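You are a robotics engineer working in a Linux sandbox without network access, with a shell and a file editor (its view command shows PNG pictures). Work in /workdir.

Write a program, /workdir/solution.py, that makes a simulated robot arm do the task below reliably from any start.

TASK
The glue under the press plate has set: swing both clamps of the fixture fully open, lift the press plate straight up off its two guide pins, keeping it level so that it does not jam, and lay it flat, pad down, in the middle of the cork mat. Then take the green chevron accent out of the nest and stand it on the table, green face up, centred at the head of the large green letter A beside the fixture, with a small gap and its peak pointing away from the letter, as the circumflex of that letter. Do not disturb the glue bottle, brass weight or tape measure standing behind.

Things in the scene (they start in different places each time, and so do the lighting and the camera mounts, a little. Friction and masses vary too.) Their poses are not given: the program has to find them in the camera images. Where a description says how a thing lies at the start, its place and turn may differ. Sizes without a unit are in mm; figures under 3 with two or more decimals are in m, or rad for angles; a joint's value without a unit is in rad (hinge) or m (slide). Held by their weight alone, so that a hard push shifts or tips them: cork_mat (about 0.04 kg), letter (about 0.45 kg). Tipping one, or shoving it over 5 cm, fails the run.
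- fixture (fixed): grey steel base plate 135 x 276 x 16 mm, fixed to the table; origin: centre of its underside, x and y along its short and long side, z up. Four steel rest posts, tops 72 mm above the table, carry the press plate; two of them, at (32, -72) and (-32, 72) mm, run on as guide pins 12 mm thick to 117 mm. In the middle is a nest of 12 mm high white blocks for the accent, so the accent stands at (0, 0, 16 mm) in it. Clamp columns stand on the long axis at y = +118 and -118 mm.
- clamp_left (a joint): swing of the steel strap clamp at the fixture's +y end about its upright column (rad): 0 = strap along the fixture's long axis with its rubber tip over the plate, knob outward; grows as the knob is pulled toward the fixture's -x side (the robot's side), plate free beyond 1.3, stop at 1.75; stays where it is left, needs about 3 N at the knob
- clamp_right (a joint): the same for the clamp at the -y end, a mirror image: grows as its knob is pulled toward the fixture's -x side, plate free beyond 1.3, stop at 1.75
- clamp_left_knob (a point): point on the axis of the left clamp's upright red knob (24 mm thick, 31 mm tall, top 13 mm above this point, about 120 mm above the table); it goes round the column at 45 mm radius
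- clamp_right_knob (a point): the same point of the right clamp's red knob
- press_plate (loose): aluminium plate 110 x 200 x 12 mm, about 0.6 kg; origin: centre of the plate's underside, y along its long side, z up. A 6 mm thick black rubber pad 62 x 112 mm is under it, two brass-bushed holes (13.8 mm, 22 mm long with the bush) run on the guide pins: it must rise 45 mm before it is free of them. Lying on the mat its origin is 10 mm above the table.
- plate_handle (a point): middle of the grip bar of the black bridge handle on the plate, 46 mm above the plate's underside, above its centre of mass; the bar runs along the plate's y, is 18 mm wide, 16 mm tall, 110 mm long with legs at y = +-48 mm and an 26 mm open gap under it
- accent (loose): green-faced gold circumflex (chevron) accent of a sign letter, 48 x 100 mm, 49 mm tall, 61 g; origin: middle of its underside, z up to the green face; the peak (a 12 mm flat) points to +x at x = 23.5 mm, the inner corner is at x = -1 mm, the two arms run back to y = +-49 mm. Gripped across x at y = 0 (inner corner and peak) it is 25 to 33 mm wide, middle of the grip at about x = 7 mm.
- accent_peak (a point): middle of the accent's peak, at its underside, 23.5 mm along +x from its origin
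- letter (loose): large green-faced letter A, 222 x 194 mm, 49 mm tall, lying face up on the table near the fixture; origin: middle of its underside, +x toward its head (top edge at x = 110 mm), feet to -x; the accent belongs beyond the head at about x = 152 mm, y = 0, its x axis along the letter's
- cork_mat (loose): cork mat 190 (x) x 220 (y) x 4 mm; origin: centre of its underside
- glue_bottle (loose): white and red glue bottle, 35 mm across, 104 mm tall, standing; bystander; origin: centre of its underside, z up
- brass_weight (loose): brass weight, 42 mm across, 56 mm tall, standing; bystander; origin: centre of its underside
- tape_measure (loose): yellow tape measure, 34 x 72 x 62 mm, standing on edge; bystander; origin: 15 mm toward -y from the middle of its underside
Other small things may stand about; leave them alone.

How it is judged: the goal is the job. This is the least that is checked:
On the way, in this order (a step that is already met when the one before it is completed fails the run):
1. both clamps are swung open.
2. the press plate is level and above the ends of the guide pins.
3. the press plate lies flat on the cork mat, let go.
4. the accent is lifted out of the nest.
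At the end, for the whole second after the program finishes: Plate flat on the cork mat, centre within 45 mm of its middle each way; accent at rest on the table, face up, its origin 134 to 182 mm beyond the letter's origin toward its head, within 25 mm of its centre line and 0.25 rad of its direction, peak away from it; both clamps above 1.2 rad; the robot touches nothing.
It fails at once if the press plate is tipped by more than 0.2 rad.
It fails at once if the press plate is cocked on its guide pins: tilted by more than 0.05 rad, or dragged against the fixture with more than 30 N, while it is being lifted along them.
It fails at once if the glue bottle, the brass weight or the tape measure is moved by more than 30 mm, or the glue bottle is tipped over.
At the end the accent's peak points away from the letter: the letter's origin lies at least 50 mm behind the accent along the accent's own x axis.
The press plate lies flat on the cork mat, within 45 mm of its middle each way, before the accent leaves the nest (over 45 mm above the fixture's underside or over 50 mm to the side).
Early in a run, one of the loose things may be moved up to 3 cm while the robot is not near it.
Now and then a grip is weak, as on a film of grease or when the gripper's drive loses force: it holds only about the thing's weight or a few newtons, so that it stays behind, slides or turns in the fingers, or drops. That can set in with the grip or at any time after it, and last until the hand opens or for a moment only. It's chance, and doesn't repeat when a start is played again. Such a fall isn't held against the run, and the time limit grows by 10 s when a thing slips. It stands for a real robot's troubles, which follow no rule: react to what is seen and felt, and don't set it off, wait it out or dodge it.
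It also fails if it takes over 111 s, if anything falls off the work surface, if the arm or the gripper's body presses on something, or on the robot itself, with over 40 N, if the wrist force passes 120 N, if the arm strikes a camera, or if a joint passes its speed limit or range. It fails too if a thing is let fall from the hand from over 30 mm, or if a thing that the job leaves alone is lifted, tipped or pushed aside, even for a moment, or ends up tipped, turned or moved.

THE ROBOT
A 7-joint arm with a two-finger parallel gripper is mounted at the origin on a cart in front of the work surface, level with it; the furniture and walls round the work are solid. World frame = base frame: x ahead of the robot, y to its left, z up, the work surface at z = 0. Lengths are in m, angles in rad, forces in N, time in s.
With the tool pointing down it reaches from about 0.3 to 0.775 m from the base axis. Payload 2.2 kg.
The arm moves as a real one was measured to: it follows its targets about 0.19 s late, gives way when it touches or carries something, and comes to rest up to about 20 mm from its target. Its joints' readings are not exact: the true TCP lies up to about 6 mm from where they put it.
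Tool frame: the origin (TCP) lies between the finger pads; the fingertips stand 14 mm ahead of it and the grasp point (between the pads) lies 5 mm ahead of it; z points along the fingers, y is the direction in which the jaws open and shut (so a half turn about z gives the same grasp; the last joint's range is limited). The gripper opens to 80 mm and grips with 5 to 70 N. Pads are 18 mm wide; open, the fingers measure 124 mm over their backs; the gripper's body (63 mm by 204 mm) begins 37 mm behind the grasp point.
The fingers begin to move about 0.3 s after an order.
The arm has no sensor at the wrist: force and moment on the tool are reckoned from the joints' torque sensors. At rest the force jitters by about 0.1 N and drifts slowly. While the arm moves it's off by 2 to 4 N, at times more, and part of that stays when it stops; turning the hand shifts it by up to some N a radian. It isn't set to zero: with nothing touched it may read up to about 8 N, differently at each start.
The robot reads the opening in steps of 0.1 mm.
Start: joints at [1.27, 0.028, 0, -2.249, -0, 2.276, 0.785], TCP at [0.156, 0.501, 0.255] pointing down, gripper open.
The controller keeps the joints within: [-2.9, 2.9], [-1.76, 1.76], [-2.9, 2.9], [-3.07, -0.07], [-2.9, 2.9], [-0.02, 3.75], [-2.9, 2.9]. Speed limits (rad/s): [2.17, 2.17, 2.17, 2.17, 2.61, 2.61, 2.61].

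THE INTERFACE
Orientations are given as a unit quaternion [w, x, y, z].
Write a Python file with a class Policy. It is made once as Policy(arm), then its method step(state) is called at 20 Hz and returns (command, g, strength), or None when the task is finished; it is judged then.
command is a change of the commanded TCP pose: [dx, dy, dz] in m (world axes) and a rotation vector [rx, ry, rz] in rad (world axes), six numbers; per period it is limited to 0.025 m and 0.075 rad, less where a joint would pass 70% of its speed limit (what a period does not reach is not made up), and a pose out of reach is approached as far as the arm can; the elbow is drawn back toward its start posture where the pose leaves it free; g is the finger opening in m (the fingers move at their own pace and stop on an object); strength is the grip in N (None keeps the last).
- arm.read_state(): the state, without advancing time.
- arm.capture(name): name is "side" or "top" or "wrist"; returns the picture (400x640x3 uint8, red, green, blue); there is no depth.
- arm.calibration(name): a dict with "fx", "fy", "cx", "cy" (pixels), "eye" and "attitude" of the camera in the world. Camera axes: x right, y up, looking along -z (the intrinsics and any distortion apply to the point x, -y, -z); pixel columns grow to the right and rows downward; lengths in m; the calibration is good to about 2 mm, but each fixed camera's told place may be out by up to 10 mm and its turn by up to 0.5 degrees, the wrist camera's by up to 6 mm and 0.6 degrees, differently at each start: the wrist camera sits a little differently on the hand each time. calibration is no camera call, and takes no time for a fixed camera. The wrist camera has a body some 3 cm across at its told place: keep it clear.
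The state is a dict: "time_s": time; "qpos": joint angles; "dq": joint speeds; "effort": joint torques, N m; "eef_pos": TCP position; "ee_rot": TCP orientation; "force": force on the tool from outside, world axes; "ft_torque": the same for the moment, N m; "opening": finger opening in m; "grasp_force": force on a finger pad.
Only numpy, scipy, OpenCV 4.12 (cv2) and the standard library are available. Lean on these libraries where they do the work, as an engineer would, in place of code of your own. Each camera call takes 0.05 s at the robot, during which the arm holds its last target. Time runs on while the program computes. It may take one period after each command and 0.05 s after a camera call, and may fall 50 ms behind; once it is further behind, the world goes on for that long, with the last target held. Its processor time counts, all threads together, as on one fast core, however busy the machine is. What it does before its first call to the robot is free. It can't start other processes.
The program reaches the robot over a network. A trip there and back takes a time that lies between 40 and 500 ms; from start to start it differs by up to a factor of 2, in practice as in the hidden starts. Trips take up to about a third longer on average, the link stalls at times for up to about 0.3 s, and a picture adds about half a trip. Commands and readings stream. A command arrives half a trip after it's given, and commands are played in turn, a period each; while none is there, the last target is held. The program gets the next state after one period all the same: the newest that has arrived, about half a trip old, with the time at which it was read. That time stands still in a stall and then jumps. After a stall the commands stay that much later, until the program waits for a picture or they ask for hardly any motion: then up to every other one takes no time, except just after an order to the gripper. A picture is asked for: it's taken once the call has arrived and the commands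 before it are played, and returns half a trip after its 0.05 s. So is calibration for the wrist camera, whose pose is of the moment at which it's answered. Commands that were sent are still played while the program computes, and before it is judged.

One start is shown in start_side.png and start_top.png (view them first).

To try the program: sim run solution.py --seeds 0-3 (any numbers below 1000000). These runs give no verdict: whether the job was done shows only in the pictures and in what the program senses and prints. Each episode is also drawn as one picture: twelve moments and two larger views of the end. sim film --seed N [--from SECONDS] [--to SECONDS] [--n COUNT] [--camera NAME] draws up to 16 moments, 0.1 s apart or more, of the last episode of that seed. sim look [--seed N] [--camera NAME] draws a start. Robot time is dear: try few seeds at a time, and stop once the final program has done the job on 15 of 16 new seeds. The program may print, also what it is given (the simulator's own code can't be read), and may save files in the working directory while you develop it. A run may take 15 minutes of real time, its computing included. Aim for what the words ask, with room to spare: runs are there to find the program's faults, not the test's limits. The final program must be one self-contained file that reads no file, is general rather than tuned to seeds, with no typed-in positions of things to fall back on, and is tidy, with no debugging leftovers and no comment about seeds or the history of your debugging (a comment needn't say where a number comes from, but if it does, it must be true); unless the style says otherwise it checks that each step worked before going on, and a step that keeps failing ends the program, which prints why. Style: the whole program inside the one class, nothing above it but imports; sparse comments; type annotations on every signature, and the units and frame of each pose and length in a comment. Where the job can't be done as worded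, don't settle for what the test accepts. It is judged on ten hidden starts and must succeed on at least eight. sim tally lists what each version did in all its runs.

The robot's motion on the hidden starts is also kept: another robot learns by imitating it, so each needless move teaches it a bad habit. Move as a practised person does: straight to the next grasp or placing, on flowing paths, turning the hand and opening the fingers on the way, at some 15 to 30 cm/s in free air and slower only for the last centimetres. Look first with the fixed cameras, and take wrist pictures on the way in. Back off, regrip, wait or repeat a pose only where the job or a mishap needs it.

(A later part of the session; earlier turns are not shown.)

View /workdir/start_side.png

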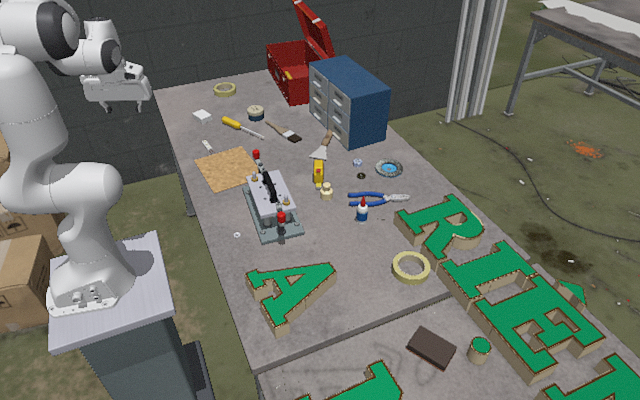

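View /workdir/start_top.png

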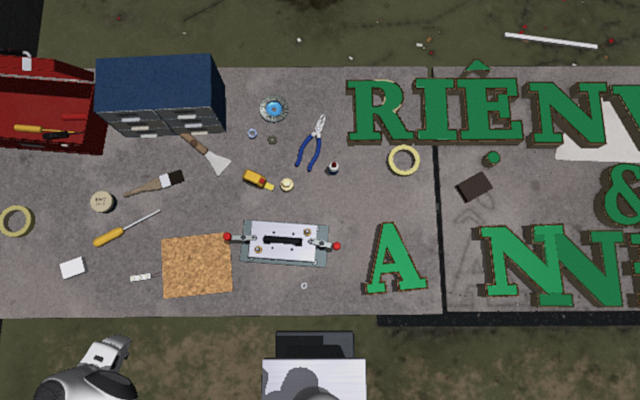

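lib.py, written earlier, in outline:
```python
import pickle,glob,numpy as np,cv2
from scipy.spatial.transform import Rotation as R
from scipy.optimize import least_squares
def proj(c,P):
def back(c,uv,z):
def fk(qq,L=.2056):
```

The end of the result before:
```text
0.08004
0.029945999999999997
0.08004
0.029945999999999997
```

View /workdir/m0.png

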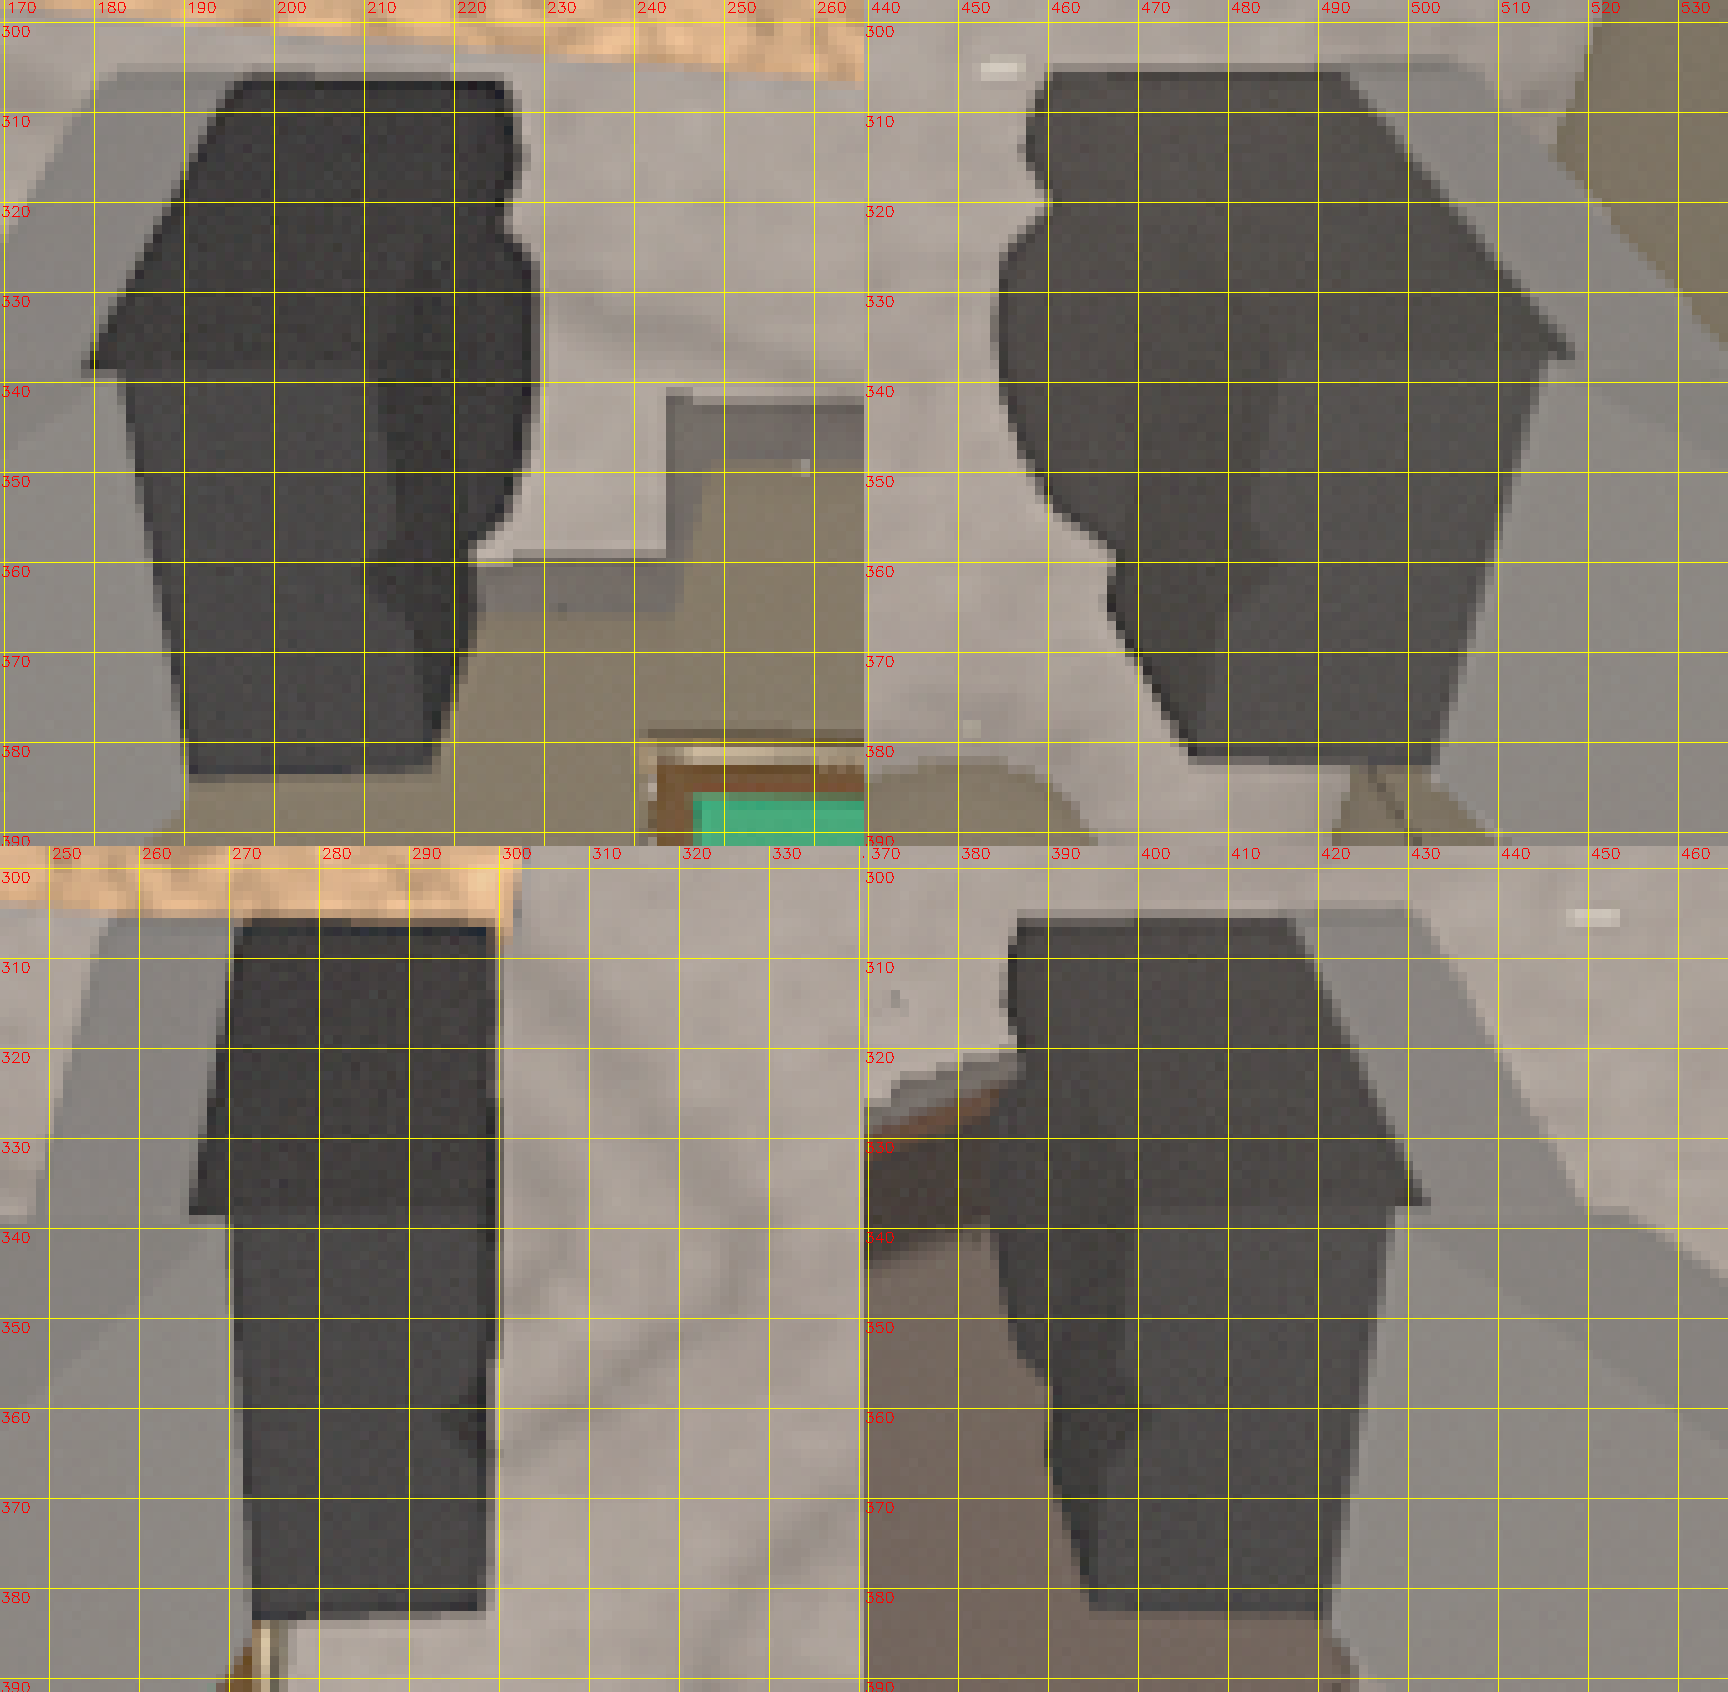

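```bash
cd /workdir; python3 - <<'E'
from lib import *
P=pickle.load(open('d/A.pkl','rb'))
d=P[0][0]-P[0][11];y=np.arctan2(d[1],d[0])-np.pi/2
M=np.array([[np.cos(y),-np.sin(y)],[np.sin(y),np.cos(y)]])
A=[p@M for p in P];c=(A[0].max(0)+A[0].min(0))/2
print(np.ptp(A[0],axis=0));[print(((a-c)*1000).round(1).tolist()) for a in A]
E
cat > solution.py <<'E'
import itertools
from typing import Any, Callable, Generator, Iterator

import cv2
import numpy as np
from scipy.optimize import least_squares
from scipy.spatial import cKDTree
from scipy.spatial.transform import Rotation


class Policy:
    """Opens the clamps, lays the press plate on the mat and sets the accent above the letter.

    A pose is [x, y, z, yaw] in m and rad, in the world frame unless a comment says otherwise.
    The hand always points down; its yaw is the heading of the tool's x axis.
    A camera is a dict: "eye" (m), "axes" (rotation matrix), "focal" and "centre" (pixels).
    """

    PERIOD = 0.05  # s
    TRIES = 4

    # Arm: modified DH rows (a m, d m, alpha rad) and a stiffness and friction model fitted to logged motion.
    LINKS = [(0, 0.333, 0), (0, 0, -np.pi / 2), (0, 0.316, np.pi / 2), (0.0825, 0, np.pi / 2),
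             (-0.0825, 0.384, -np.pi / 2), (0, 0, np.pi / 2), (0.088, 0, np.pi / 2)]
    FLANGE, TCP = 0.107, 0.2056  # m along the last joint's axis
    START = np.array([1.27, 0.028, 0, -2.249, 0, 2.276, 0.785])  # rad
    JOINT_STIFFNESS = np.diag([40, 30, 50, 25, 35, 25, 10])  # N m/rad
    FLANGE_STIFFNESS = np.diag([400, 400, 400, 15, 15, 15])  # N/m, N m/rad
    FRICTION = np.array([1.4, 1.25, 1.15, 1.0, 0.9, 0.65, 0.5])  # N m
    SAG = np.array([0, -2.3, 0, 0.8, 0, 0.07, 0])  # N m
    TRIM_LIMIT = np.array([0.012, 0.012, 0.015, 0.04, 0.04, 0.04])  # m, rad, world axes

    # Heights above the table, m.
    KNOB_Z, KNOB_GRIP_Z = 0.1165, 0.127
    PLATE_Z, PLATE_CARRY_Z, PLATE_MAT_Z = 0.072, 0.158, 0.010
    NEST_Z, ACCENT_CARRY_Z, FACE_Z, MAT_Z = 0.016, 0.14, 0.049, 0.004
    HOVER_Z = 0.19

    COLUMN_Y, KNOB_RADIUS = 0.118, 0.045  # m, fixture frame
    CLAMP_OPEN = 1.6  # rad
    BUSHES = np.array([[-0.032, 0.072, 0.016], [0.032, -0.072, 0.016]])  # m, plate frame
    HANDLE_GRIP = np.array([0, 0, 0.0505, np.pi / 2])  # hand pose, plate frame
    PLATE_WEIGHT = 5.9  # N
    ACCENT_GRIP = np.array([0.007, 0, 0.047, np.pi / 2])  # hand pose, accent frame
    ACCENT_GOAL = np.array([0.155, 0, 0, 0])  # accent pose, letter frame

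    # Green faces, anticlockwise, m, each in its own thing's frame.
    LETTER_FACE = np.array([[-103, 89], [-103, 36], [-78, 36], [-78, 52], [-48, 43], [-48, -14], [-78, -24],
                            [-78, -10], [-103, -10], [-103, -89], [-78, -89], [-78, -73], [102, -14],
                            [102, 15], [-78, 75], [-78, 89]]) / 1000
    ACCENT_FACE = np.array([[19, -4], [19, 4], [-17, 42], [-20, 30], [4, 0], [-20, -30], [-17, -42]]) / 1000
    # Rim of the +y finger pad as the wrist camera sees it, m, tool frame with y from the pad's face.
    PAD_RIM = np.array([[8.3, 0, 14], [8.3, 9.4, 14], [8.4, 9.2, -0.9], [8.4, 8.2, -1], [-8.4, 7.9, -1.3],
                        [-8.4, 0, -1.3]]) / 1000

    def __init__(self, arm: Any) -> None:
        self.grid = np.array(list(itertools.product(np.linspace(-1, 1, 9), repeat=3)), np.float32)
        self.arm = arm
        self.state = arm.read_state()
        self.pose = self.hand()  # where the hand should be
        self.trail = [self.pose]
        self.lag = 8  # periods from a command until its effect is read
        self.opening, self.strength = 0.08, 20.0  # m, N
        self.load = np.zeros(3)  # N, world axes: the force expected on the hand
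        self.drag = np.zeros(7)  # -1..1: the side of its friction band each joint is on
        self.trim = np.zeros(6)  # m, rad, world axes
        self.trimmed = np.ones(6)
        self.give = self.jacobian(self.TCP) @ (self.START - self.state["qpos"])
        self.sent = (self.state["eef_pos"] + self.give[:3],
                     Rotation.from_rotvec(self.give[3:]) * self.rotation(self.state["ee_rot"]))
        self.mount: dict = {}  # the wrist camera in the tool frame
        self.mount_checked = False
        self.shift = np.zeros(4)  # added to a pose from the top camera, gives the pose as the arm finds it
        self.fixture = self.mat = self.letter = self.plate = self.accent = np.zeros(4)
        self.knobs: dict[int, np.ndarray] = {}
        self.job = self.work()

    def step(self, state: dict) -> tuple[np.ndarray, float, float] | None:
        self.state = state
        try:
            next(self.job)
        except StopIteration:
            return None
        except RuntimeError as reason:
            print(f"Stopped: {reason}")
            return None
        return self.servo(), self.opening, self.strength

    # ---- The job

    def work(self) -> Iterator[None]:
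        self.survey()
        for side, name in ((1, "left"), (-1, "right")):
            yield from self.insist(lambda first: self.open_clamp(side, first), f"opening the {name} clamp")
        yield from self.insist(self.move_plate, "laying the press plate on the mat")
        yield from self.insist(self.move_accent, "setting the accent at the letter")
        print("Done.")

    def insist(self, action: Callable[[bool], Generator[None, None, str]], name: str) -> Iterator[None]:
        """Repeats an action, which returns what went wrong or an empty string."""
        for attempt in range(self.TRIES):
            trouble = yield from action(attempt == 0)
            if not trouble:
                return
            print(f"{self.state['time_s']:.1f} s, {name}: {trouble}")
        raise RuntimeError(f"{name} failed {self.TRIES} times")

    def open_clamp(self, side: int, first: bool) -> Generator[None, None, str]:
        column = self.compose(self.fixture, np.array([0, side * self.COLUMN_Y, 0, 0]))

        def grip_at(angle: float) -> np.ndarray:
            # The jaws stand askew to the strap, so that they clear both the column and the guide pin.
            swung = column + self.shift + [0, 0, self.KNOB_GRIP_Z, side * angle]
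            return self.compose(swung, np.array([0, side * self.KNOB_RADIUS, 0, np.pi / 2 - side * np.pi / 4]))

        def angle_of(point: np.ndarray) -> float:
            x, y = self.relative(column, np.r_[point[:3] - self.shift[:3], 0])[:2]
            return float(np.arctan2(-x, side * y))

        angle = angle_of(self.knobs[side] + self.shift[:3])
        if self.mount_checked:
            self.opening = 0.046
        yield from self.travel(self.at_height(grip_at(angle), self.HOVER_Z), self.HOVER_Z)
        image, camera = yield from self.look()
        knob = self.find_knob(image, camera, grip_at(angle)[:3])
        if knob is None:
            return "the knob is not in sight"
        if first:
            self.shift[:3] = knob - self.knobs[side]
        angle = angle_of(knob)
        self.knobs[side] = knob - self.shift[:3]
        if angle > self.CLAMP_OPEN - 0.12:
            return ""

        self.opening = 0.046
        yield from self.glide([(grip_at(angle), 0.1)])
        held = yield from self.close(0.024, 25.0)
        if held:
            self.trimmed = np.array([0, 0, 1, 1, 1, 0])
            for share in self.ease(abs(self.CLAMP_OPEN - angle) / 0.9 + 0.1):
                self.pose = grip_at(angle + share * (self.CLAMP_OPEN - angle))
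                heading = self.fixture[3] + side * (angle + share * (self.CLAMP_OPEN - angle))
                self.load = 3.0 * np.array([np.cos(heading), np.sin(heading), 0])
                yield
            yield from self.wait(0.1)
            held = self.state["opening"] > 0.021
        yield from self.release(0.042)
        reached = angle_of(self.hand())
        return "" if held and reached > self.CLAMP_OPEN - 0.12 else "the knob did not come along"

    def move_plate(self, first: bool) -> Generator[None, None, str]:
        if first:
            self.plate = self.at_height(self.fixture + self.shift, self.PLATE_Z)
        self.opening = 0.05
        above = self.compose(self.plate, self.HANDLE_GRIP)
        yield from self.travel(self.at_height(above, self.HOVER_Z + (0.01 if first else 0.08)), self.HOVER_Z)
        image, camera = yield from self.look()
        plate = self.find_plate(image, camera, self.plate)
        if plate is None:
            return "the plate is not in sight"
        self.plate = plate
        if first:
            self.shift = plate - self.at_height(self.fixture, self.PLATE_Z)

        yield from self.glide([(self.compose(plate, self.HANDLE_GRIP), 0.1)])
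        held = yield from self.close(0.018, 60.0, self.review_mat)
        if not held:
            yield from self.release(0.05)
            return "no firm grip on the handle"

        self.pose = self.hand()
        grip = self.relative(plate, self.pose)
        lifted = self.compose(self.at_height(plate, self.PLATE_CARRY_Z), grip)
        down = self.compose(self.at_height(self.mat + self.shift, self.PLATE_MAT_Z + self.shift[2]), grip)
        self.load = np.array([0, 0, -self.PLATE_WEIGHT])
        held = yield from self.glide([(lifted, 0.055), (self.at_height(down, lifted[2]), 0.18),
                                      (down + [0, 0, 0.004, 0], 0.12)], 0.2, 0.018)
        if held:
            held = yield from self.set_down(0.018)
        yield from self.release(0.046, self.review_letter if held else None)
        return "" if held else "the plate slipped from the fingers"

    def move_accent(self, first: bool) -> Generator[None, None, str]:
        if first:
            self.accent = self.at_height(self.fixture + self.shift, self.NEST_Z + self.shift[2])
        self.opening = 0.056
        above = self.compose(self.accent, self.ACCENT_GRIP)
        yield from self.travel(self.at_height(above, self.HOVER_Z - 0.015), self.HOVER_Z - 0.015)
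        image, camera = yield from self.look()
        return ""

    # ---- Motion

    def ease(self, seconds: float) -> np.ndarray:
        time = np.linspace(0, 1, int(np.ceil(seconds / self.PERIOD)) + 1)[1:]
        return time * time * (3 - 2 * time)

    def wait(self, seconds: float) -> Iterator[None]:
        for _ in range(round(seconds / self.PERIOD)):
            yield

    def glide(self, legs: list[tuple[np.ndarray, float]], overlap: float = 0.45,
              width: float = 0.0) -> Generator[None, None, bool]:
        """Flows through legs of (pose, mean speed in m/s); stops short if a thing of that width (m) is lost."""
        steps, start, last = np.zeros((0, 4)), self.pose, 0
        for goal, speed in legs:
            change, start = goal - start, goal
            distance = np.linalg.norm(change[:3])
            seconds = max(distance / speed, np.sqrt(7 * distance), abs(change[3]) / 0.9, self.PERIOD)
            leg = np.outer(np.diff(self.ease(seconds), prepend=0), change)
            shared = int(overlap * min(last, len(leg)))
            steps = np.vstack([steps, np.zeros((len(leg) - shared, 4))])
            steps[-len(leg):] += leg
            last = len(leg)
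        for change in steps:
            if self.state["opening"] < width - 0.005:
                return False
            self.pose = self.pose + change
            yield
        return True

    def travel(self, goal: np.ndarray, clear: float) -> Iterator[None]:
        """Moves the empty hand to a pose, rising first if it is below the clear height (m)."""
        rise = [(self.at_height(self.pose, clear), 0.2)] if self.pose[2] < clear - 0.005 else []
        yield from self.glide(rise + [(goal, 0.2)])

    def close(self, width: float, strength: float,
              meanwhile: Callable[[], None] | None = None) -> Generator[None, None, bool]:
        """Closes on a thing of that width (m) and tells whether it is held firmly."""
        self.opening, self.strength = 0.0, strength
        yield
        if meanwhile:
            meanwhile()
        for _ in range(round(1.5 / self.PERIOD)):
            if self.state["grasp_force"] > 0.7 * strength:
                break
            yield
        return abs(self.state["opening"] - width) < 0.005 and self.state["grasp_force"] > 0.5 * strength

    def release(self, opening: float, meanwhile: Callable[[], None] | None = None) -> Iterator[None]:
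        """Opens the fingers to that opening (m) and waits until they have come away."""
        free = min(self.state["opening"] + 0.003, opening - 0.002)
        self.opening, self.load = opening, np.zeros(3)
        yield
        if meanwhile:
            meanwhile()
        for _ in range(round(2.0 / self.PERIOD)):
            if self.state["opening"] > free:
                self.trimmed = np.ones(6)
                return
            yield
        raise RuntimeError("the fingers do not open")

    def set_down(self, width: float) -> Generator[None, None, bool]:
        """Lowers a held thing of that width (m) until it holds the hand up."""
        self.trimmed = np.array([0, 0, 0, 1, 1, 1])
        self.load = np.zeros(3)
        for depth in (0.009, 0.006, 0.006, 0.006):
            if not (yield from self.glide([(self.pose - [0, 0, depth, 0], 0.035)], width=width)):
                return False
            yield from self.wait(self.lag * self.PERIOD)
            if self.hand()[2] > self.pose[2] + 0.002:
                return True
        raise RuntimeError("nothing supports the thing in the hand")

    def servo(self) -> np.ndarray:
        """The command that takes the hand to its pose in spite of friction, sag and load."""
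        due = self.trail[-min(self.lag, len(self.trail))]
        error = np.r_[due[:3] - self.state["eef_pos"],
                      (self.pointing_down(due[3]) * self.rotation(self.state["ee_rot"]).inv()).as_rotvec()]
        # Along the direction of travel the error is mostly timing, so it is trusted less there.
        blur = self.twist(np.ptp(self.trail[-self.lag - 2:][:5], axis=0))
        scale = np.array([0.004, 0.004, 0.004, 0.02, 0.02, 0.02])
        nudge = 0.07 * self.trimmed * np.clip(error, -2 * scale, 2 * scale) / (1 + (blur / scale) ** 2)
        self.trim = np.clip(self.trim + nudge, -self.TRIM_LIMIT, self.TRIM_LIMIT)

        tool, flange = self.jacobian(self.TCP), self.jacobian(self.FLANGE)
        inverse = np.linalg.pinv(tool)
        elbow_return = -0.05 * self.state["qpos"][2] * (np.eye(7) - inverse @ tool)[2]
        turn = inverse @ (self.twist(self.pose - self.trail[-1]) + nudge) + elbow_return
        self.drag = np.clip(self.drag + turn / 0.005, -1, 1)
        torque = 0.85 * self.FRICTION * self.drag + self.SAG - tool[:3].T @ self.load
        stiffness = self.JOINT_STIFFNESS + flange.T @ self.FLANGE_STIFFNESS @ flange
        self.give += 0.4 * (tool @ np.linalg.solve(stiffness, torque) - self.give)
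        self.trail.append(self.pose)

        offset = self.give + self.trim
        before = self.sent
        self.sent = (self.pose[:3] + offset[:3], Rotation.from_rotvec(offset[3:]) * self.pointing_down(self.pose[3]))
        return np.r_[self.sent[0] - before[0], (self.sent[1] * before[1].inv()).as_rotvec()]

    def jacobian(self, reach: float) -> np.ndarray:
        """World-frame Jacobian of the point that far (m) along the last joint's axis."""
        frame, frames = np.eye(4), []
        for (a, d, alpha), angle in zip(self.LINKS, self.state["qpos"]):
            ca, sa, c, s = np.cos(alpha), np.sin(alpha), np.cos(angle), np.sin(angle)
            frame = frame @ [[c, -s, 0, a], [s * ca, c * ca, -sa, -d * sa], [s * sa, c * sa, ca, d * ca], [0, 0, 0, 1]]
            frames.append(frame)
        axes, origins = np.array(frames)[:, :3, 2], np.array(frames)[:, :3, 3]
        return np.vstack([np.cross(axes, origins[-1] + reach * axes[-1] - origins).T, axes.T])

    def hand(self) -> np.ndarray:
        """The measured pose of the hand, with its yaw in -pi/2..3 pi/2."""
        x, y, _ = self.rotation(self.state["ee_rot"]).apply([1, 0, 0])
        return np.r_[self.state["eef_pos"], np.pi / 2 + np.arctan2(-x, y)]

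    # ---- Seeing

    def survey(self) -> None:
        """Finds everything from above and reads the wrist camera's mount and the network delay."""
        image, camera = self.arm.capture("top"), self.camera("top")
        self.find_fixture(image, camera)
        mat = self.find_mat(image, camera)
        letter = self.find_face(image, camera, self.LETTER_FACE, 0.0)
        if mat is None or letter is None:
            raise RuntimeError(f"the {'mat' if mat is None else 'letter'} is not in sight")
        self.mat, self.letter = mat, letter
        asked = self.arm.read_state()["time_s"]
        wrist = self.camera("wrist")
        self.state = self.arm.read_state()
        self.lag = int(np.clip(round((self.state["time_s"] - asked + 0.24) / self.PERIOD), 6, 12))
        tool = self.rotation(self.state["ee_rot"]).as_matrix()
        self.mount = dict(wrist, eye=tool.T @ (wrist["eye"] - self.state["eef_pos"]), axes=tool.T @ wrist["axes"])

    def review_mat(self) -> None:
        image, camera = self.arm.capture("top"), self.camera("top")
        mat, quality = self.align(camera, self.orange(image), self.edges(self.box(0.19, 0.22), self.MAT_Z),
                                  self.mat, [0.04, 0.04, 0, 0.15])
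        if quality > 0.4:
            self.mat = mat

    def review_letter(self) -> None:
        letter = self.find_face(self.arm.capture("top"), self.camera("top"), self.LETTER_FACE, 0.0)
        if letter is not None:
            self.letter = letter

    def look(self) -> Generator[None, None, tuple[np.ndarray, dict]]:
        """A wrist picture and its camera; the first one also locates the camera by the finger pads."""
        yield from self.wait(0.2)
        image = self.arm.capture("wrist")
        self.state = self.arm.read_state()
        if not self.mount_checked:
            rim = self.PAD_RIM + [0, self.state["opening"] / 2, 0]
            edges = np.concatenate([self.dashes(rim), self.dashes(rim[::-1] * [1, -1, 1])])
            offset, quality = self.align(self.mount, self.brightness(image), edges, np.zeros(4), [0.01, 0.01, 0.01, 0])
            if quality > 0.5:
                self.mount["eye"] = self.mount["eye"] - offset[:3]
                self.mount_checked = True
        tool = self.rotation(self.state["ee_rot"]).as_matrix()
        return image, dict(self.mount, eye=self.state["eef_pos"] + tool @ self.mount["eye"],
                           axes=tool @ self.mount["axes"])

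    def find_fixture(self, image: np.ndarray, camera: dict) -> None:
        """Takes the pair of red knobs that has the plate and its handle between them."""
        spots = [self.unproject(camera, self.centroid(blob), self.KNOB_Z) for blob in self.blobs(self.red(image), 18)]
        spots = [spot for spot in spots if self.in_reach(spot)]
        edges = np.concatenate([self.edges(self.box(0.11, 0.2), self.PLATE_Z + 0.012),
                                self.edges(self.box(0.02, 0.114)[::-1], self.PLATE_Z + 0.048)])
        field, best = self.brightness(image), 0.4
        for left, right in itertools.permutations(spots, 2):
            span = left - right
            if span[1] > 0 and 0.29 < np.linalg.norm(span) < 0.34:
                guess = np.r_[(left + right)[:2] / 2, 0, np.arctan2(-span[0], span[1])]
                pose, quality = self.align(camera, field, edges, guess, [0.016, 0.008, 0, 0.06])
                if quality > best:
                    best, self.fixture, self.knobs = quality, pose, {1: left, -1: right}
        if not self.knobs:
            raise RuntimeError("the fixture is not in sight")

    def find_mat(self, image: np.ndarray, camera: dict) -> np.ndarray | None:
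        field = self.orange(image)
        found, best = None, 0.5
        for blob in self.blobs(field - np.median(field), 1500):
            corners = cv2.boxPoints(cv2.minAreaRect(self.unproject(camera, blob, self.MAT_Z)[:, :2].astype(np.float32)))
            side = min(corners[1] - corners[0], corners[2] - corners[1], key=np.linalg.norm)
            guess = np.r_[corners.mean(axis=0), 0, np.arctan(side[1] / (side[0] or 1e-9))]
            if self.in_reach(guess):
                pose, quality = self.align(camera, field, self.edges(self.box(0.19, 0.22), self.MAT_Z),
                                           guess, [0.02, 0.02, 0, 0.15])
                if quality > best:
                    found, best = pose, quality
        return found

    def find_face(self, image: np.ndarray, camera: dict, face: np.ndarray, base: float) -> np.ndarray | None:
        """The pose of the thing with that green face, standing at that height (m), at any yaw."""
        field, edges = self.green(image), self.edges(face, self.FACE_Z)
        area, middle = cv2.contourArea(face.astype(np.float32)), self.centroid(face)
        found, best = None, 0.6
        for blob in self.blobs(field, 30):
            rim = self.unproject(camera, blob, base + self.FACE_Z)[:, :2]
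            centre = self.centroid(rim)
            if not (0.55 < cv2.contourArea(rim.astype(np.float32)) / area < 1.5 and self.in_reach(centre)):
                continue
            yaws = np.linspace(-np.pi, np.pi, 48, endpoint=False)
            guesses = [self.compose(np.r_[centre, base, yaw], np.r_[-middle, 0, 0]) for yaw in yaws]
            tree = cKDTree(rim)
            guess = min(guesses, key=lambda pose: tree.query(self.place(pose, edges[::3, 0])[:, :2])[0].mean())
            pose, quality = self.align(camera, field, edges, guess, [0.008, 0.008, 0, 0.12])
            if quality > best:
                found, best = pose, quality
        return found

    def find_knob(self, image: np.ndarray, camera: dict, near: np.ndarray) -> np.ndarray | None:
        """The middle (m) of the red knob nearest to a point, from its outline's place and size."""
        turn = np.linspace(0, 2 * np.pi, 24, endpoint=False)
        shape = np.vstack([np.c_[radius * np.cos(turn), radius * np.sin(turn), np.full(24, z)]
                           for radius, z in ((0.0117, -0.0115), (0.0117, 0.0085), (0.0095, 0.0115))])

        def signature(pixels: np.ndarray) -> np.ndarray:
            hull = cv2.convexHull(pixels.astype(np.float32))[:, 0]
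            return np.r_[self.centroid(hull), np.sqrt(cv2.contourArea(hull))]

        found, best = None, 0.08
        for blob in self.blobs(self.red(image), 500):
            seen = signature(blob) + [0, 0, 0.8]
            guess = self.unproject(camera, seen[:2], self.KNOB_Z)
            knob = least_squares(lambda point: signature(self.project(camera, shape + point + guess - 1)) - seen,
                                 np.ones(3), diff_step=5e-4, max_nfev=5).x + guess - 1
            distance = np.linalg.norm(knob[:2] - near[:2])
            if abs(knob[2] - self.KNOB_Z) < 0.02 and distance < best:
                found, best = knob, distance
        return found

    def find_plate(self, image: np.ndarray, camera: dict, near: np.ndarray) -> np.ndarray | None:
        """The plate's pose from its two brass bushes."""
        rings = [self.centroid(cv2.convexHull(blob)[:, 0]) for blob in self.blobs(self.orange(image) - 1.5, 80)]
        found, best = None, 0.1
        for pair in itertools.permutations(rings, 2):
            fit = least_squares(lambda pose: (self.project(camera, self.place(pose, self.BUSHES)) - pair).ravel(),
                                near, max_nfev=10)
            distance = np.linalg.norm((fit.x - near) * [1, 1, 1, 0.1])
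            if distance < best:
                found, best = fit.x, distance
        return found

    def align(self, camera: dict, field: np.ndarray, edges: np.ndarray, pose: np.ndarray,
              span: list[float]) -> tuple[np.ndarray, float]:
        """Searches within a span (m, rad; three axes) for the pose at which the field falls across the edges.

        Returns the pose and the share of the visible edges that the picture bears out.
        """
        spans = np.diag(span)[np.nonzero(span)]
        for _ in range(4):
            ends = self.project(camera, self.place(pose, edges))
            along = ends[:, 1] - ends[:, 0]
            inward = along[:, ::-1] * [1, -1] / np.linalg.norm(along, axis=1, keepdims=True)
            slopes = np.array([self.project(camera, self.place(pose + move, edges[:, 0])) - ends[:, 0]
                               for move in spans])
            pixels = ends[:, 0] + np.tensordot(self.grid, slopes, 1)
            margin = max(1.0, np.abs(slopes).max() / 6) * inward
            inside, outside = (cv2.remap(field, (pixels + side * margin).astype(np.float32), None, cv2.INTER_LINEAR,
                                         borderValue=np.nan) for side in (1, -1))
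            support = np.tanh(np.maximum(inside - outside, 0))
            best = np.argmax(np.nansum(support, axis=1))
            pose, spans = pose + self.grid[best] @ spans, spans / 3
        return pose, float(np.nansum(support[best]) / max(np.isfinite(support[best]).sum(), len(edges) / 4))

    def camera(self, name: str) -> dict:
        told = self.arm.calibration(name)
        return {"eye": np.array(told["eye"]), "axes": self.rotation(told["attitude"]).as_matrix(),
                "focal": np.array([told["fx"], -told["fy"]]), "centre": np.array([told["cx"], told["cy"]])}

    # Colour fields: about 0 on the table and above 1 on the colour, in light and in shadow.

    @staticmethod
    def brightness(image: np.ndarray) -> np.ndarray:
        return np.log(cv2.cvtColor(image, cv2.COLOR_RGB2GRAY).astype(np.float32) + 8) / 0.3

    @staticmethod
    def red(image: np.ndarray) -> np.ndarray:
        r, g, b = cv2.split(image.astype(np.float32))
        return (r - g - 2 * np.abs(g - b)) / (r + g + 20) / 0.28

    @staticmethod
    def green(image: np.ndarray) -> np.ndarray:
        r, g, b = cv2.split(image.astype(np.float32))
        return (g - np.maximum(r, b / 2)) / (r + g + 10) / 0.2

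    @staticmethod
    def orange(image: np.ndarray) -> np.ndarray:
        r, g, b = cv2.split(image.astype(np.float32))
        return (np.minimum(r, 1.6 * g) - b) / (r + b + 10) / 0.14

    @staticmethod
    def blobs(field: np.ndarray, least: float) -> list[np.ndarray]:
        """Outlines (pixels) of the patches where the field is above 1 that cover at least that many pixels."""
        outlines, _ = cv2.findContours((field > 1).astype(np.uint8), cv2.RETR_EXTERNAL, cv2.CHAIN_APPROX_NONE)
        return [outline[:, 0] for outline in outlines if cv2.contourArea(outline) >= least]

    # ---- Geometry

    @staticmethod
    def project(camera: dict, points: np.ndarray) -> np.ndarray:
        local = (points - camera["eye"]) @ camera["axes"]
        return camera["centre"] - camera["focal"] * local[..., :2] / local[..., 2:]

    @staticmethod
    def unproject(camera: dict, pixels: np.ndarray, height: float) -> np.ndarray:
        flat = (pixels - camera["centre"]) / camera["focal"]
        rays = flat @ camera["axes"][:, :2].T - camera["axes"][:, 2]
        return camera["eye"] + rays * (height - camera["eye"][2]) / rays[..., 2:]

    @staticmethod
    def centroid(outline: np.ndarray) -> np.ndarray:
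        moments = cv2.moments(outline.astype(np.float32))
        return np.array([moments["m10"], moments["m01"]]) / moments["m00"]

    @staticmethod
    def box(x: float, y: float) -> np.ndarray:
        return np.array([[x, -y], [x, y], [-x, y], [-x, -y]]) / 2

    @staticmethod
    def dashes(line: np.ndarray, count: int = 40) -> np.ndarray:
        """Evenly spaced short pieces (pairs of points, m) along a line."""
        run = np.r_[0, np.cumsum(np.linalg.norm(np.diff(line, axis=0), axis=1))]
        marks = (np.arange(count)[:, None] + [0.5, 0.51]) * run[-1] / count
        return np.stack([np.interp(marks, run, values) for values in line.T], axis=-1)

    def edges(self, outline: np.ndarray, height: float) -> np.ndarray:
        return self.dashes(np.c_[np.vstack([outline, outline[0]]), np.full(len(outline) + 1, height)], 90)

    @staticmethod
    def place(pose: np.ndarray, points: np.ndarray) -> np.ndarray:
        c, s = np.cos(pose[3]), np.sin(pose[3])
        return points @ np.array([[c, s, 0], [-s, c, 0], [0, 0, 1]]) + pose[:3]

    def compose(self, frame: np.ndarray, local: np.ndarray) -> np.ndarray:
        return np.r_[self.place(frame, local[:3]), frame[3] + local[3]]

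    def relative(self, frame: np.ndarray, pose: np.ndarray) -> np.ndarray:
        return self.compose(np.array([0, 0, 0, -frame[3]]), np.r_[pose[:3] - frame[:3], pose[3]])

    @staticmethod
    def at_height(pose: np.ndarray, height: float) -> np.ndarray:
        return np.array([pose[0], pose[1], height, pose[3]])

    @staticmethod
    def in_reach(point: np.ndarray) -> bool:
        return point[0] > 0 and 0.25 < np.hypot(point[0], point[1]) < 0.8

    @staticmethod
    def twist(change: np.ndarray) -> np.ndarray:
        return np.r_[change[:3], 0, 0, change[3]]

    @staticmethod
    def rotation(quaternion: np.ndarray) -> Rotation:
        return Rotation.from_quat(quaternion, scalar_first=True)

    @staticmethod
    def pointing_down(yaw: float) -> Rotation:
        return Rotation.from_euler("xz", [np.pi, yaw])
E
cat > tv.py <<'E'
from lib import *
from solution import Policy
import time
class Fake:
    def __init__(s,st): s.st=st;s.c={};s.im={}
    def read_state(s): return s.st
    def calibration(s,n): return s.c[n]
    def capture(s,n): return s.im[n]
def draw(im,P,cam,edges,pose,col=(255,0,255),k=1):
    for u in P.project(cam,P.place(pose,edges[:,0])): cv2.circle(im,tuple(np.int32((u+.5)*k)),1,col,-1)
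def spy(P):
    al=P.align;P.calls=[]
    def f(*a):
        r=al(*a);P.calls.append((a[0].copy(),a[2],*r));return r
    P.align=f
def fin(g):
    try:
        while 1:next(g)
    except StopIteration as e: return e.value
if __name__=='__main__':
  o=pickle.load(open(glob.glob('d/p0*')[0],'rb'));T=[]
  for i in list(range(1,7))+list(range(9,33)):
    F=Fake(o['st']);F.c={n:o[n][1] for n in('top','wrist')};im=cv2.imread(f'pics/look_{i}.png');F.im['top']=im[:,:,::-1].copy()
    P=Policy(F);spy(P);t=time.process_time()
    try:P.survey()
    except RuntimeError as e:print(e)
    print(i,round(time.process_time()-t,3),[round(c[3],2) for c in P.calls],P.fixture,[round(float(np.arctan2(-r[0],s*r[1]-.118)),2) for s in P.knobs for r in [P.relative(P.fixture,np.r_[P.knobs[s],0])]],P.mat[3].round(2),P.letter[3].round(2))
    v=cv2.resize(im,None,fx=2,fy=2)
    for cam,e,pose,ql in P.calls: draw(v,P,cam,e,pose,k=2)
    T.append(v[300:640,320:960])
  cv2.imwrite('m.png',np.vstack([np.hstack(T[i:i+3]) for i in range(12,30,3)]))
  for fi in (0,1):
    log,pics=pickle.load(open(sorted(glob.glob('d/p1*'))[fi],'rb'))
    for k,(n,im,c,a,b,d) in enumerate([p for p in pics if p[0]=='wrist']):
        F=Fake(d);F.c={'top':pics[0][2],'wrist':c};F.im={'top':pics[0][1],'wrist':im};P=Policy(F);P.survey();spy(P);t=time.process_time()
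        im,cam=fin(P.look());print(fi,k,P.mount['eye'],round(P.calls[0][3],2),end=' ')
        if 1<=k<=5: print(P.find_knob(im,cam,d['eef_pos']),end=' ')
        if k in(6,7): print(P.find_plate(im,cam,P.at_height(P.fixture,.072)),P.fixture,end=' ')
        print(round(time.process_time()-t,3))
E
python3 tv.py
```

View /workdir/m.png

```text
[0.2035 0.1789]
[[-101.4, 89.5], [-101.7, 36.7], [-76.5, 37.4], [-75.8, 53.3], [-46.9, 44.1], [-45.5, 40.3], [-46.3, -13.4], [-74.7, -23.3], [-77.0, -21.7], [-77.4, -9.4], [-101.7, -10.0], [-101.4, -88.8], [-77.6, -89.5], [-77.3, -76.6], [-73.6, -71.6], [101.7, -13.1], [101.2, 16.0], [-76.1, 74.7], [-77.2, 88.9]]
[[-21.6, 34.0], [33.5, 14.3], [-20.8, -4.4]]
1 0.446 [0.93, 0.9, 0.98] [ 0.55   -0.0475  0.     -0.1543] [0.19, -0.02] -0.1 0.0
2 0.445 [0.86, 0.93, 0.97] [0.6285 0.0637 0.     0.1451] [0.09, 0.15] -0.04 -0.0
3 0.45 [0.9, 0.91, 0.99] [ 0.5191  0.0009  0.     -0.0959] [0.1, 0.16] 0.03 0.07
4 0.49 [0.9, 0.9, 0.99] [0.5808 0.0338 0.     0.039 ] [0.07, 0.12] 0.13 0.05
5 0.429 [0.84, 0.94, 0.98] [ 0.6293 -0.0048  0.     -0.0999] [0.03, 0.11] 0.14 0.13
6 0.4 [0.87, 0.82, 0.99] [ 0.5213  0.0911  0.     -0.0481] [0.08, 0.23] -0.04 0.01
9 0.441 [0.83, 0.91, 0.98] [ 0.5876  0.0848  0.     -0.0567] [-0.06, 0.2] -0.11 -0.09
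10 0.494 [0.89, 0.88, 0.98] [ 0.5782  0.0934  0.     -0.0646] [0.02, 0.08] -0.06 0.09
11 0.429 [0.9, 0.87, 0.99] [ 0.6307 -0.0507  0.      0.1847] [0.0, -0.01] 0.02 0.12
12 0.444 [0.9, 0.9, 0.99] [0.5796 0.0172 0.     0.0005] [-0.07, 0.15] -0.01 -0.04
13 0.448 [0.88, 0.86, 0.98] [ 0.6197  0.0417  0.     -0.0829] [0.11, 0.13] 0.11 0.09
14 0.453 [0.91, 0.93, 0.98] [ 0.5767  0.0567  0.     -0.1564] [0.08, -0.0] -0.08 -0.02
15 0.416 [0.85, 0.91, 0.99] [ 0.5327  0.0222  0.     -0.1217] [0.0, 0.05] 0.08 0.07
16 0.406 [0.84, 0.9, 0.98] [ 0.6097  0.0096  0.     -0.0513] [0.0, 0.1] 0.08 -0.07
17 0.457 [0.91, 0.94, 0.97] [0.5809 0.1269 0.     0.1092] [0.08, 0.12] 0.09 0.04
18 0.405 [0.84, 0.9, 0.96] [ 0.6307 -0.0786  0.     -0.1922] [0.04, 0.16] 0.04 -0.13
19 0.413 [0.86, 0.92, 0.98] [ 0.6472  0.0328  0.     -0.043 ] [-0.03, 0.1] -0.04 -0.08
20 0.428 [0.86, 0.91, 0.97] [ 0.559   0.0326  0.     -0.0257] [0.02, 0.22] 0.01 0.04
21 0.449 [0.88, 0.89, 0.98] [ 0.6316  0.1143  0.     -0.1858] [0.18, 0.19] -0.03 -0.02
22 0.471 [0.9, 0.89, 0.97] [ 0.6002  0.0184  0.     -0.1124] [0.05, 0.1] -0.08 0.0
23 0.6 [0.89, 0.88, 0.25, 0.98] [ 0.6293 -0.0028  0.      0.0297] [-0.02, -0.03] 0.05 -0.1
24 0.464 [0.92, 0.89, 0.98] [ 0.5315  0.0331  0.     -0.1446] [0.19, 0.02] 0.01 -0.1
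25 0.46 [0.85, 0.88, 0.99] [0.5139 0.0368 0.     0.0306] [0.12, 0.06] -0.09 -0.11
26 0.496 [0.97, 0.94, 0.98] [ 0.5387  0.0824  0.     -0.151 ] [-0.0, 0.04] 0.01 0.02
27 0.519 [0.81, 0.87, 0.98] [ 0.6015 -0.0755  0.      0.0006] [0.22, -0.03] -0.01 -0.04
28 0.513 [0.86, 0.87, 0.97] [ 0.624   0.0722  0.     -0.059 ] [0.03, 0.16] -0.1 0.05
29 0.525 [0.92, 0.89, 0.98] [0.519  0.0238 0.     0.0664] [0.21, 0.1] 0.1 0.09
30 0.463 [0.89, 0.91, 0.98] [ 0.6238  0.1023  0.     -0.07  ] [0.13, 0.18] 0.08 -0.08
31 0.447 [0.9, 0.93, 0.98] [ 0.5979 -0.0426  0.     -0.0498] [0.13, -0.03] 0.05 0.09
32 0.414 [0.93, 0.93, 0.98] [ 0.5722  0.12    0.     -0.0702] [0.19, 0.2] -0.04 -0.02
0 0 [ 0.078  -0.0109 -0.0744] 0.93 0.047
0 1 [ 0.0781 -0.0109 -0.0746] 0.97 [0.5775 0.1987 0.1212] 0.143
0 2 [ 0.0781 -0.0109 -0.0746] 0.94 [0.5765 0.2016 0.1235] 0.095
0 3 [ 0.0781 -0.0109 -0.0746] 0.97 [0.5777 0.2    0.1226] 0.1
0 4 [ 0.078  -0.0109 -0.0745] 0.94 [ 0.6146 -0.1234  0.1231] 0.088
0 5 [ 0.0781 -0.011  -0.0746] 0.98 [ 0.6144 -0.1234  0.122 ] 0.09
0 6 [ 0.0781 -0.0109 -0.0746] 0.98 [0.602  0.0385 0.0795 0.1695] [0.5887 0.0524 0.     0.1378] 0.204
0 7 [ 0.0781 -0.0109 -0.0746] 0.95 None [0.5887 0.0524 0.     0.1378] 0.081
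0 8 [ 0.0781 -0.0109 -0.0746] 0.96 0.068
0 9 [ 0.0781 -0.0109 -0.0745] 0.97 0.069
0 10 [ 0.0783 -0.0109 -0.0747] 0.98 0.061
1 0 [ 0.0803 -0.0156 -0.076 ] 0.85 0.06
1 1 [ 0.0803 -0.0156 -0.0757] 0.89 [0.515  0.1503 0.1193] 0.124
1 2 [ 0.0804 -0.0156 -0.0758] 0.87 [0.5138 0.1536 0.1215] 0.097
1 3 [ 0.0804 -0.0156 -0.0758] 0.94 [0.5143 0.1536 0.121 ] 0.1
1 4 [ 0.0805 -0.0156 -0.076 ] 0.87 [ 0.4711 -0.1708  0.1207] 0.102
1 5 [ 0.0804 -0.0156 -0.0758] 0.9 [ 0.4706 -0.1711  0.1212] 0.09
1 6 [ 0.0806 -0.0155 -0.076 ] 0.87 [ 0.4993 -0.0101  0.0752 -0.0912] [ 0.5027 -0.0054  0.     -0.1225] 0.13
1 7 [ 0.0804 -0.0156 -0.0758] 0.87 [ 0.4996 -0.0154  0.0751 -0.0968] [ 0.5027 -0.0054  0.     -0.1225] 0.241
1 8 [ 0.0805 -0.0156 -0.0759] 0.91 0.058
1 9 [ 0.0804 -0.0156 -0.0758] 0.88 0.069
1 10 [ 0.0808 -0.0156 -0.0762] 0.98 0.055
```

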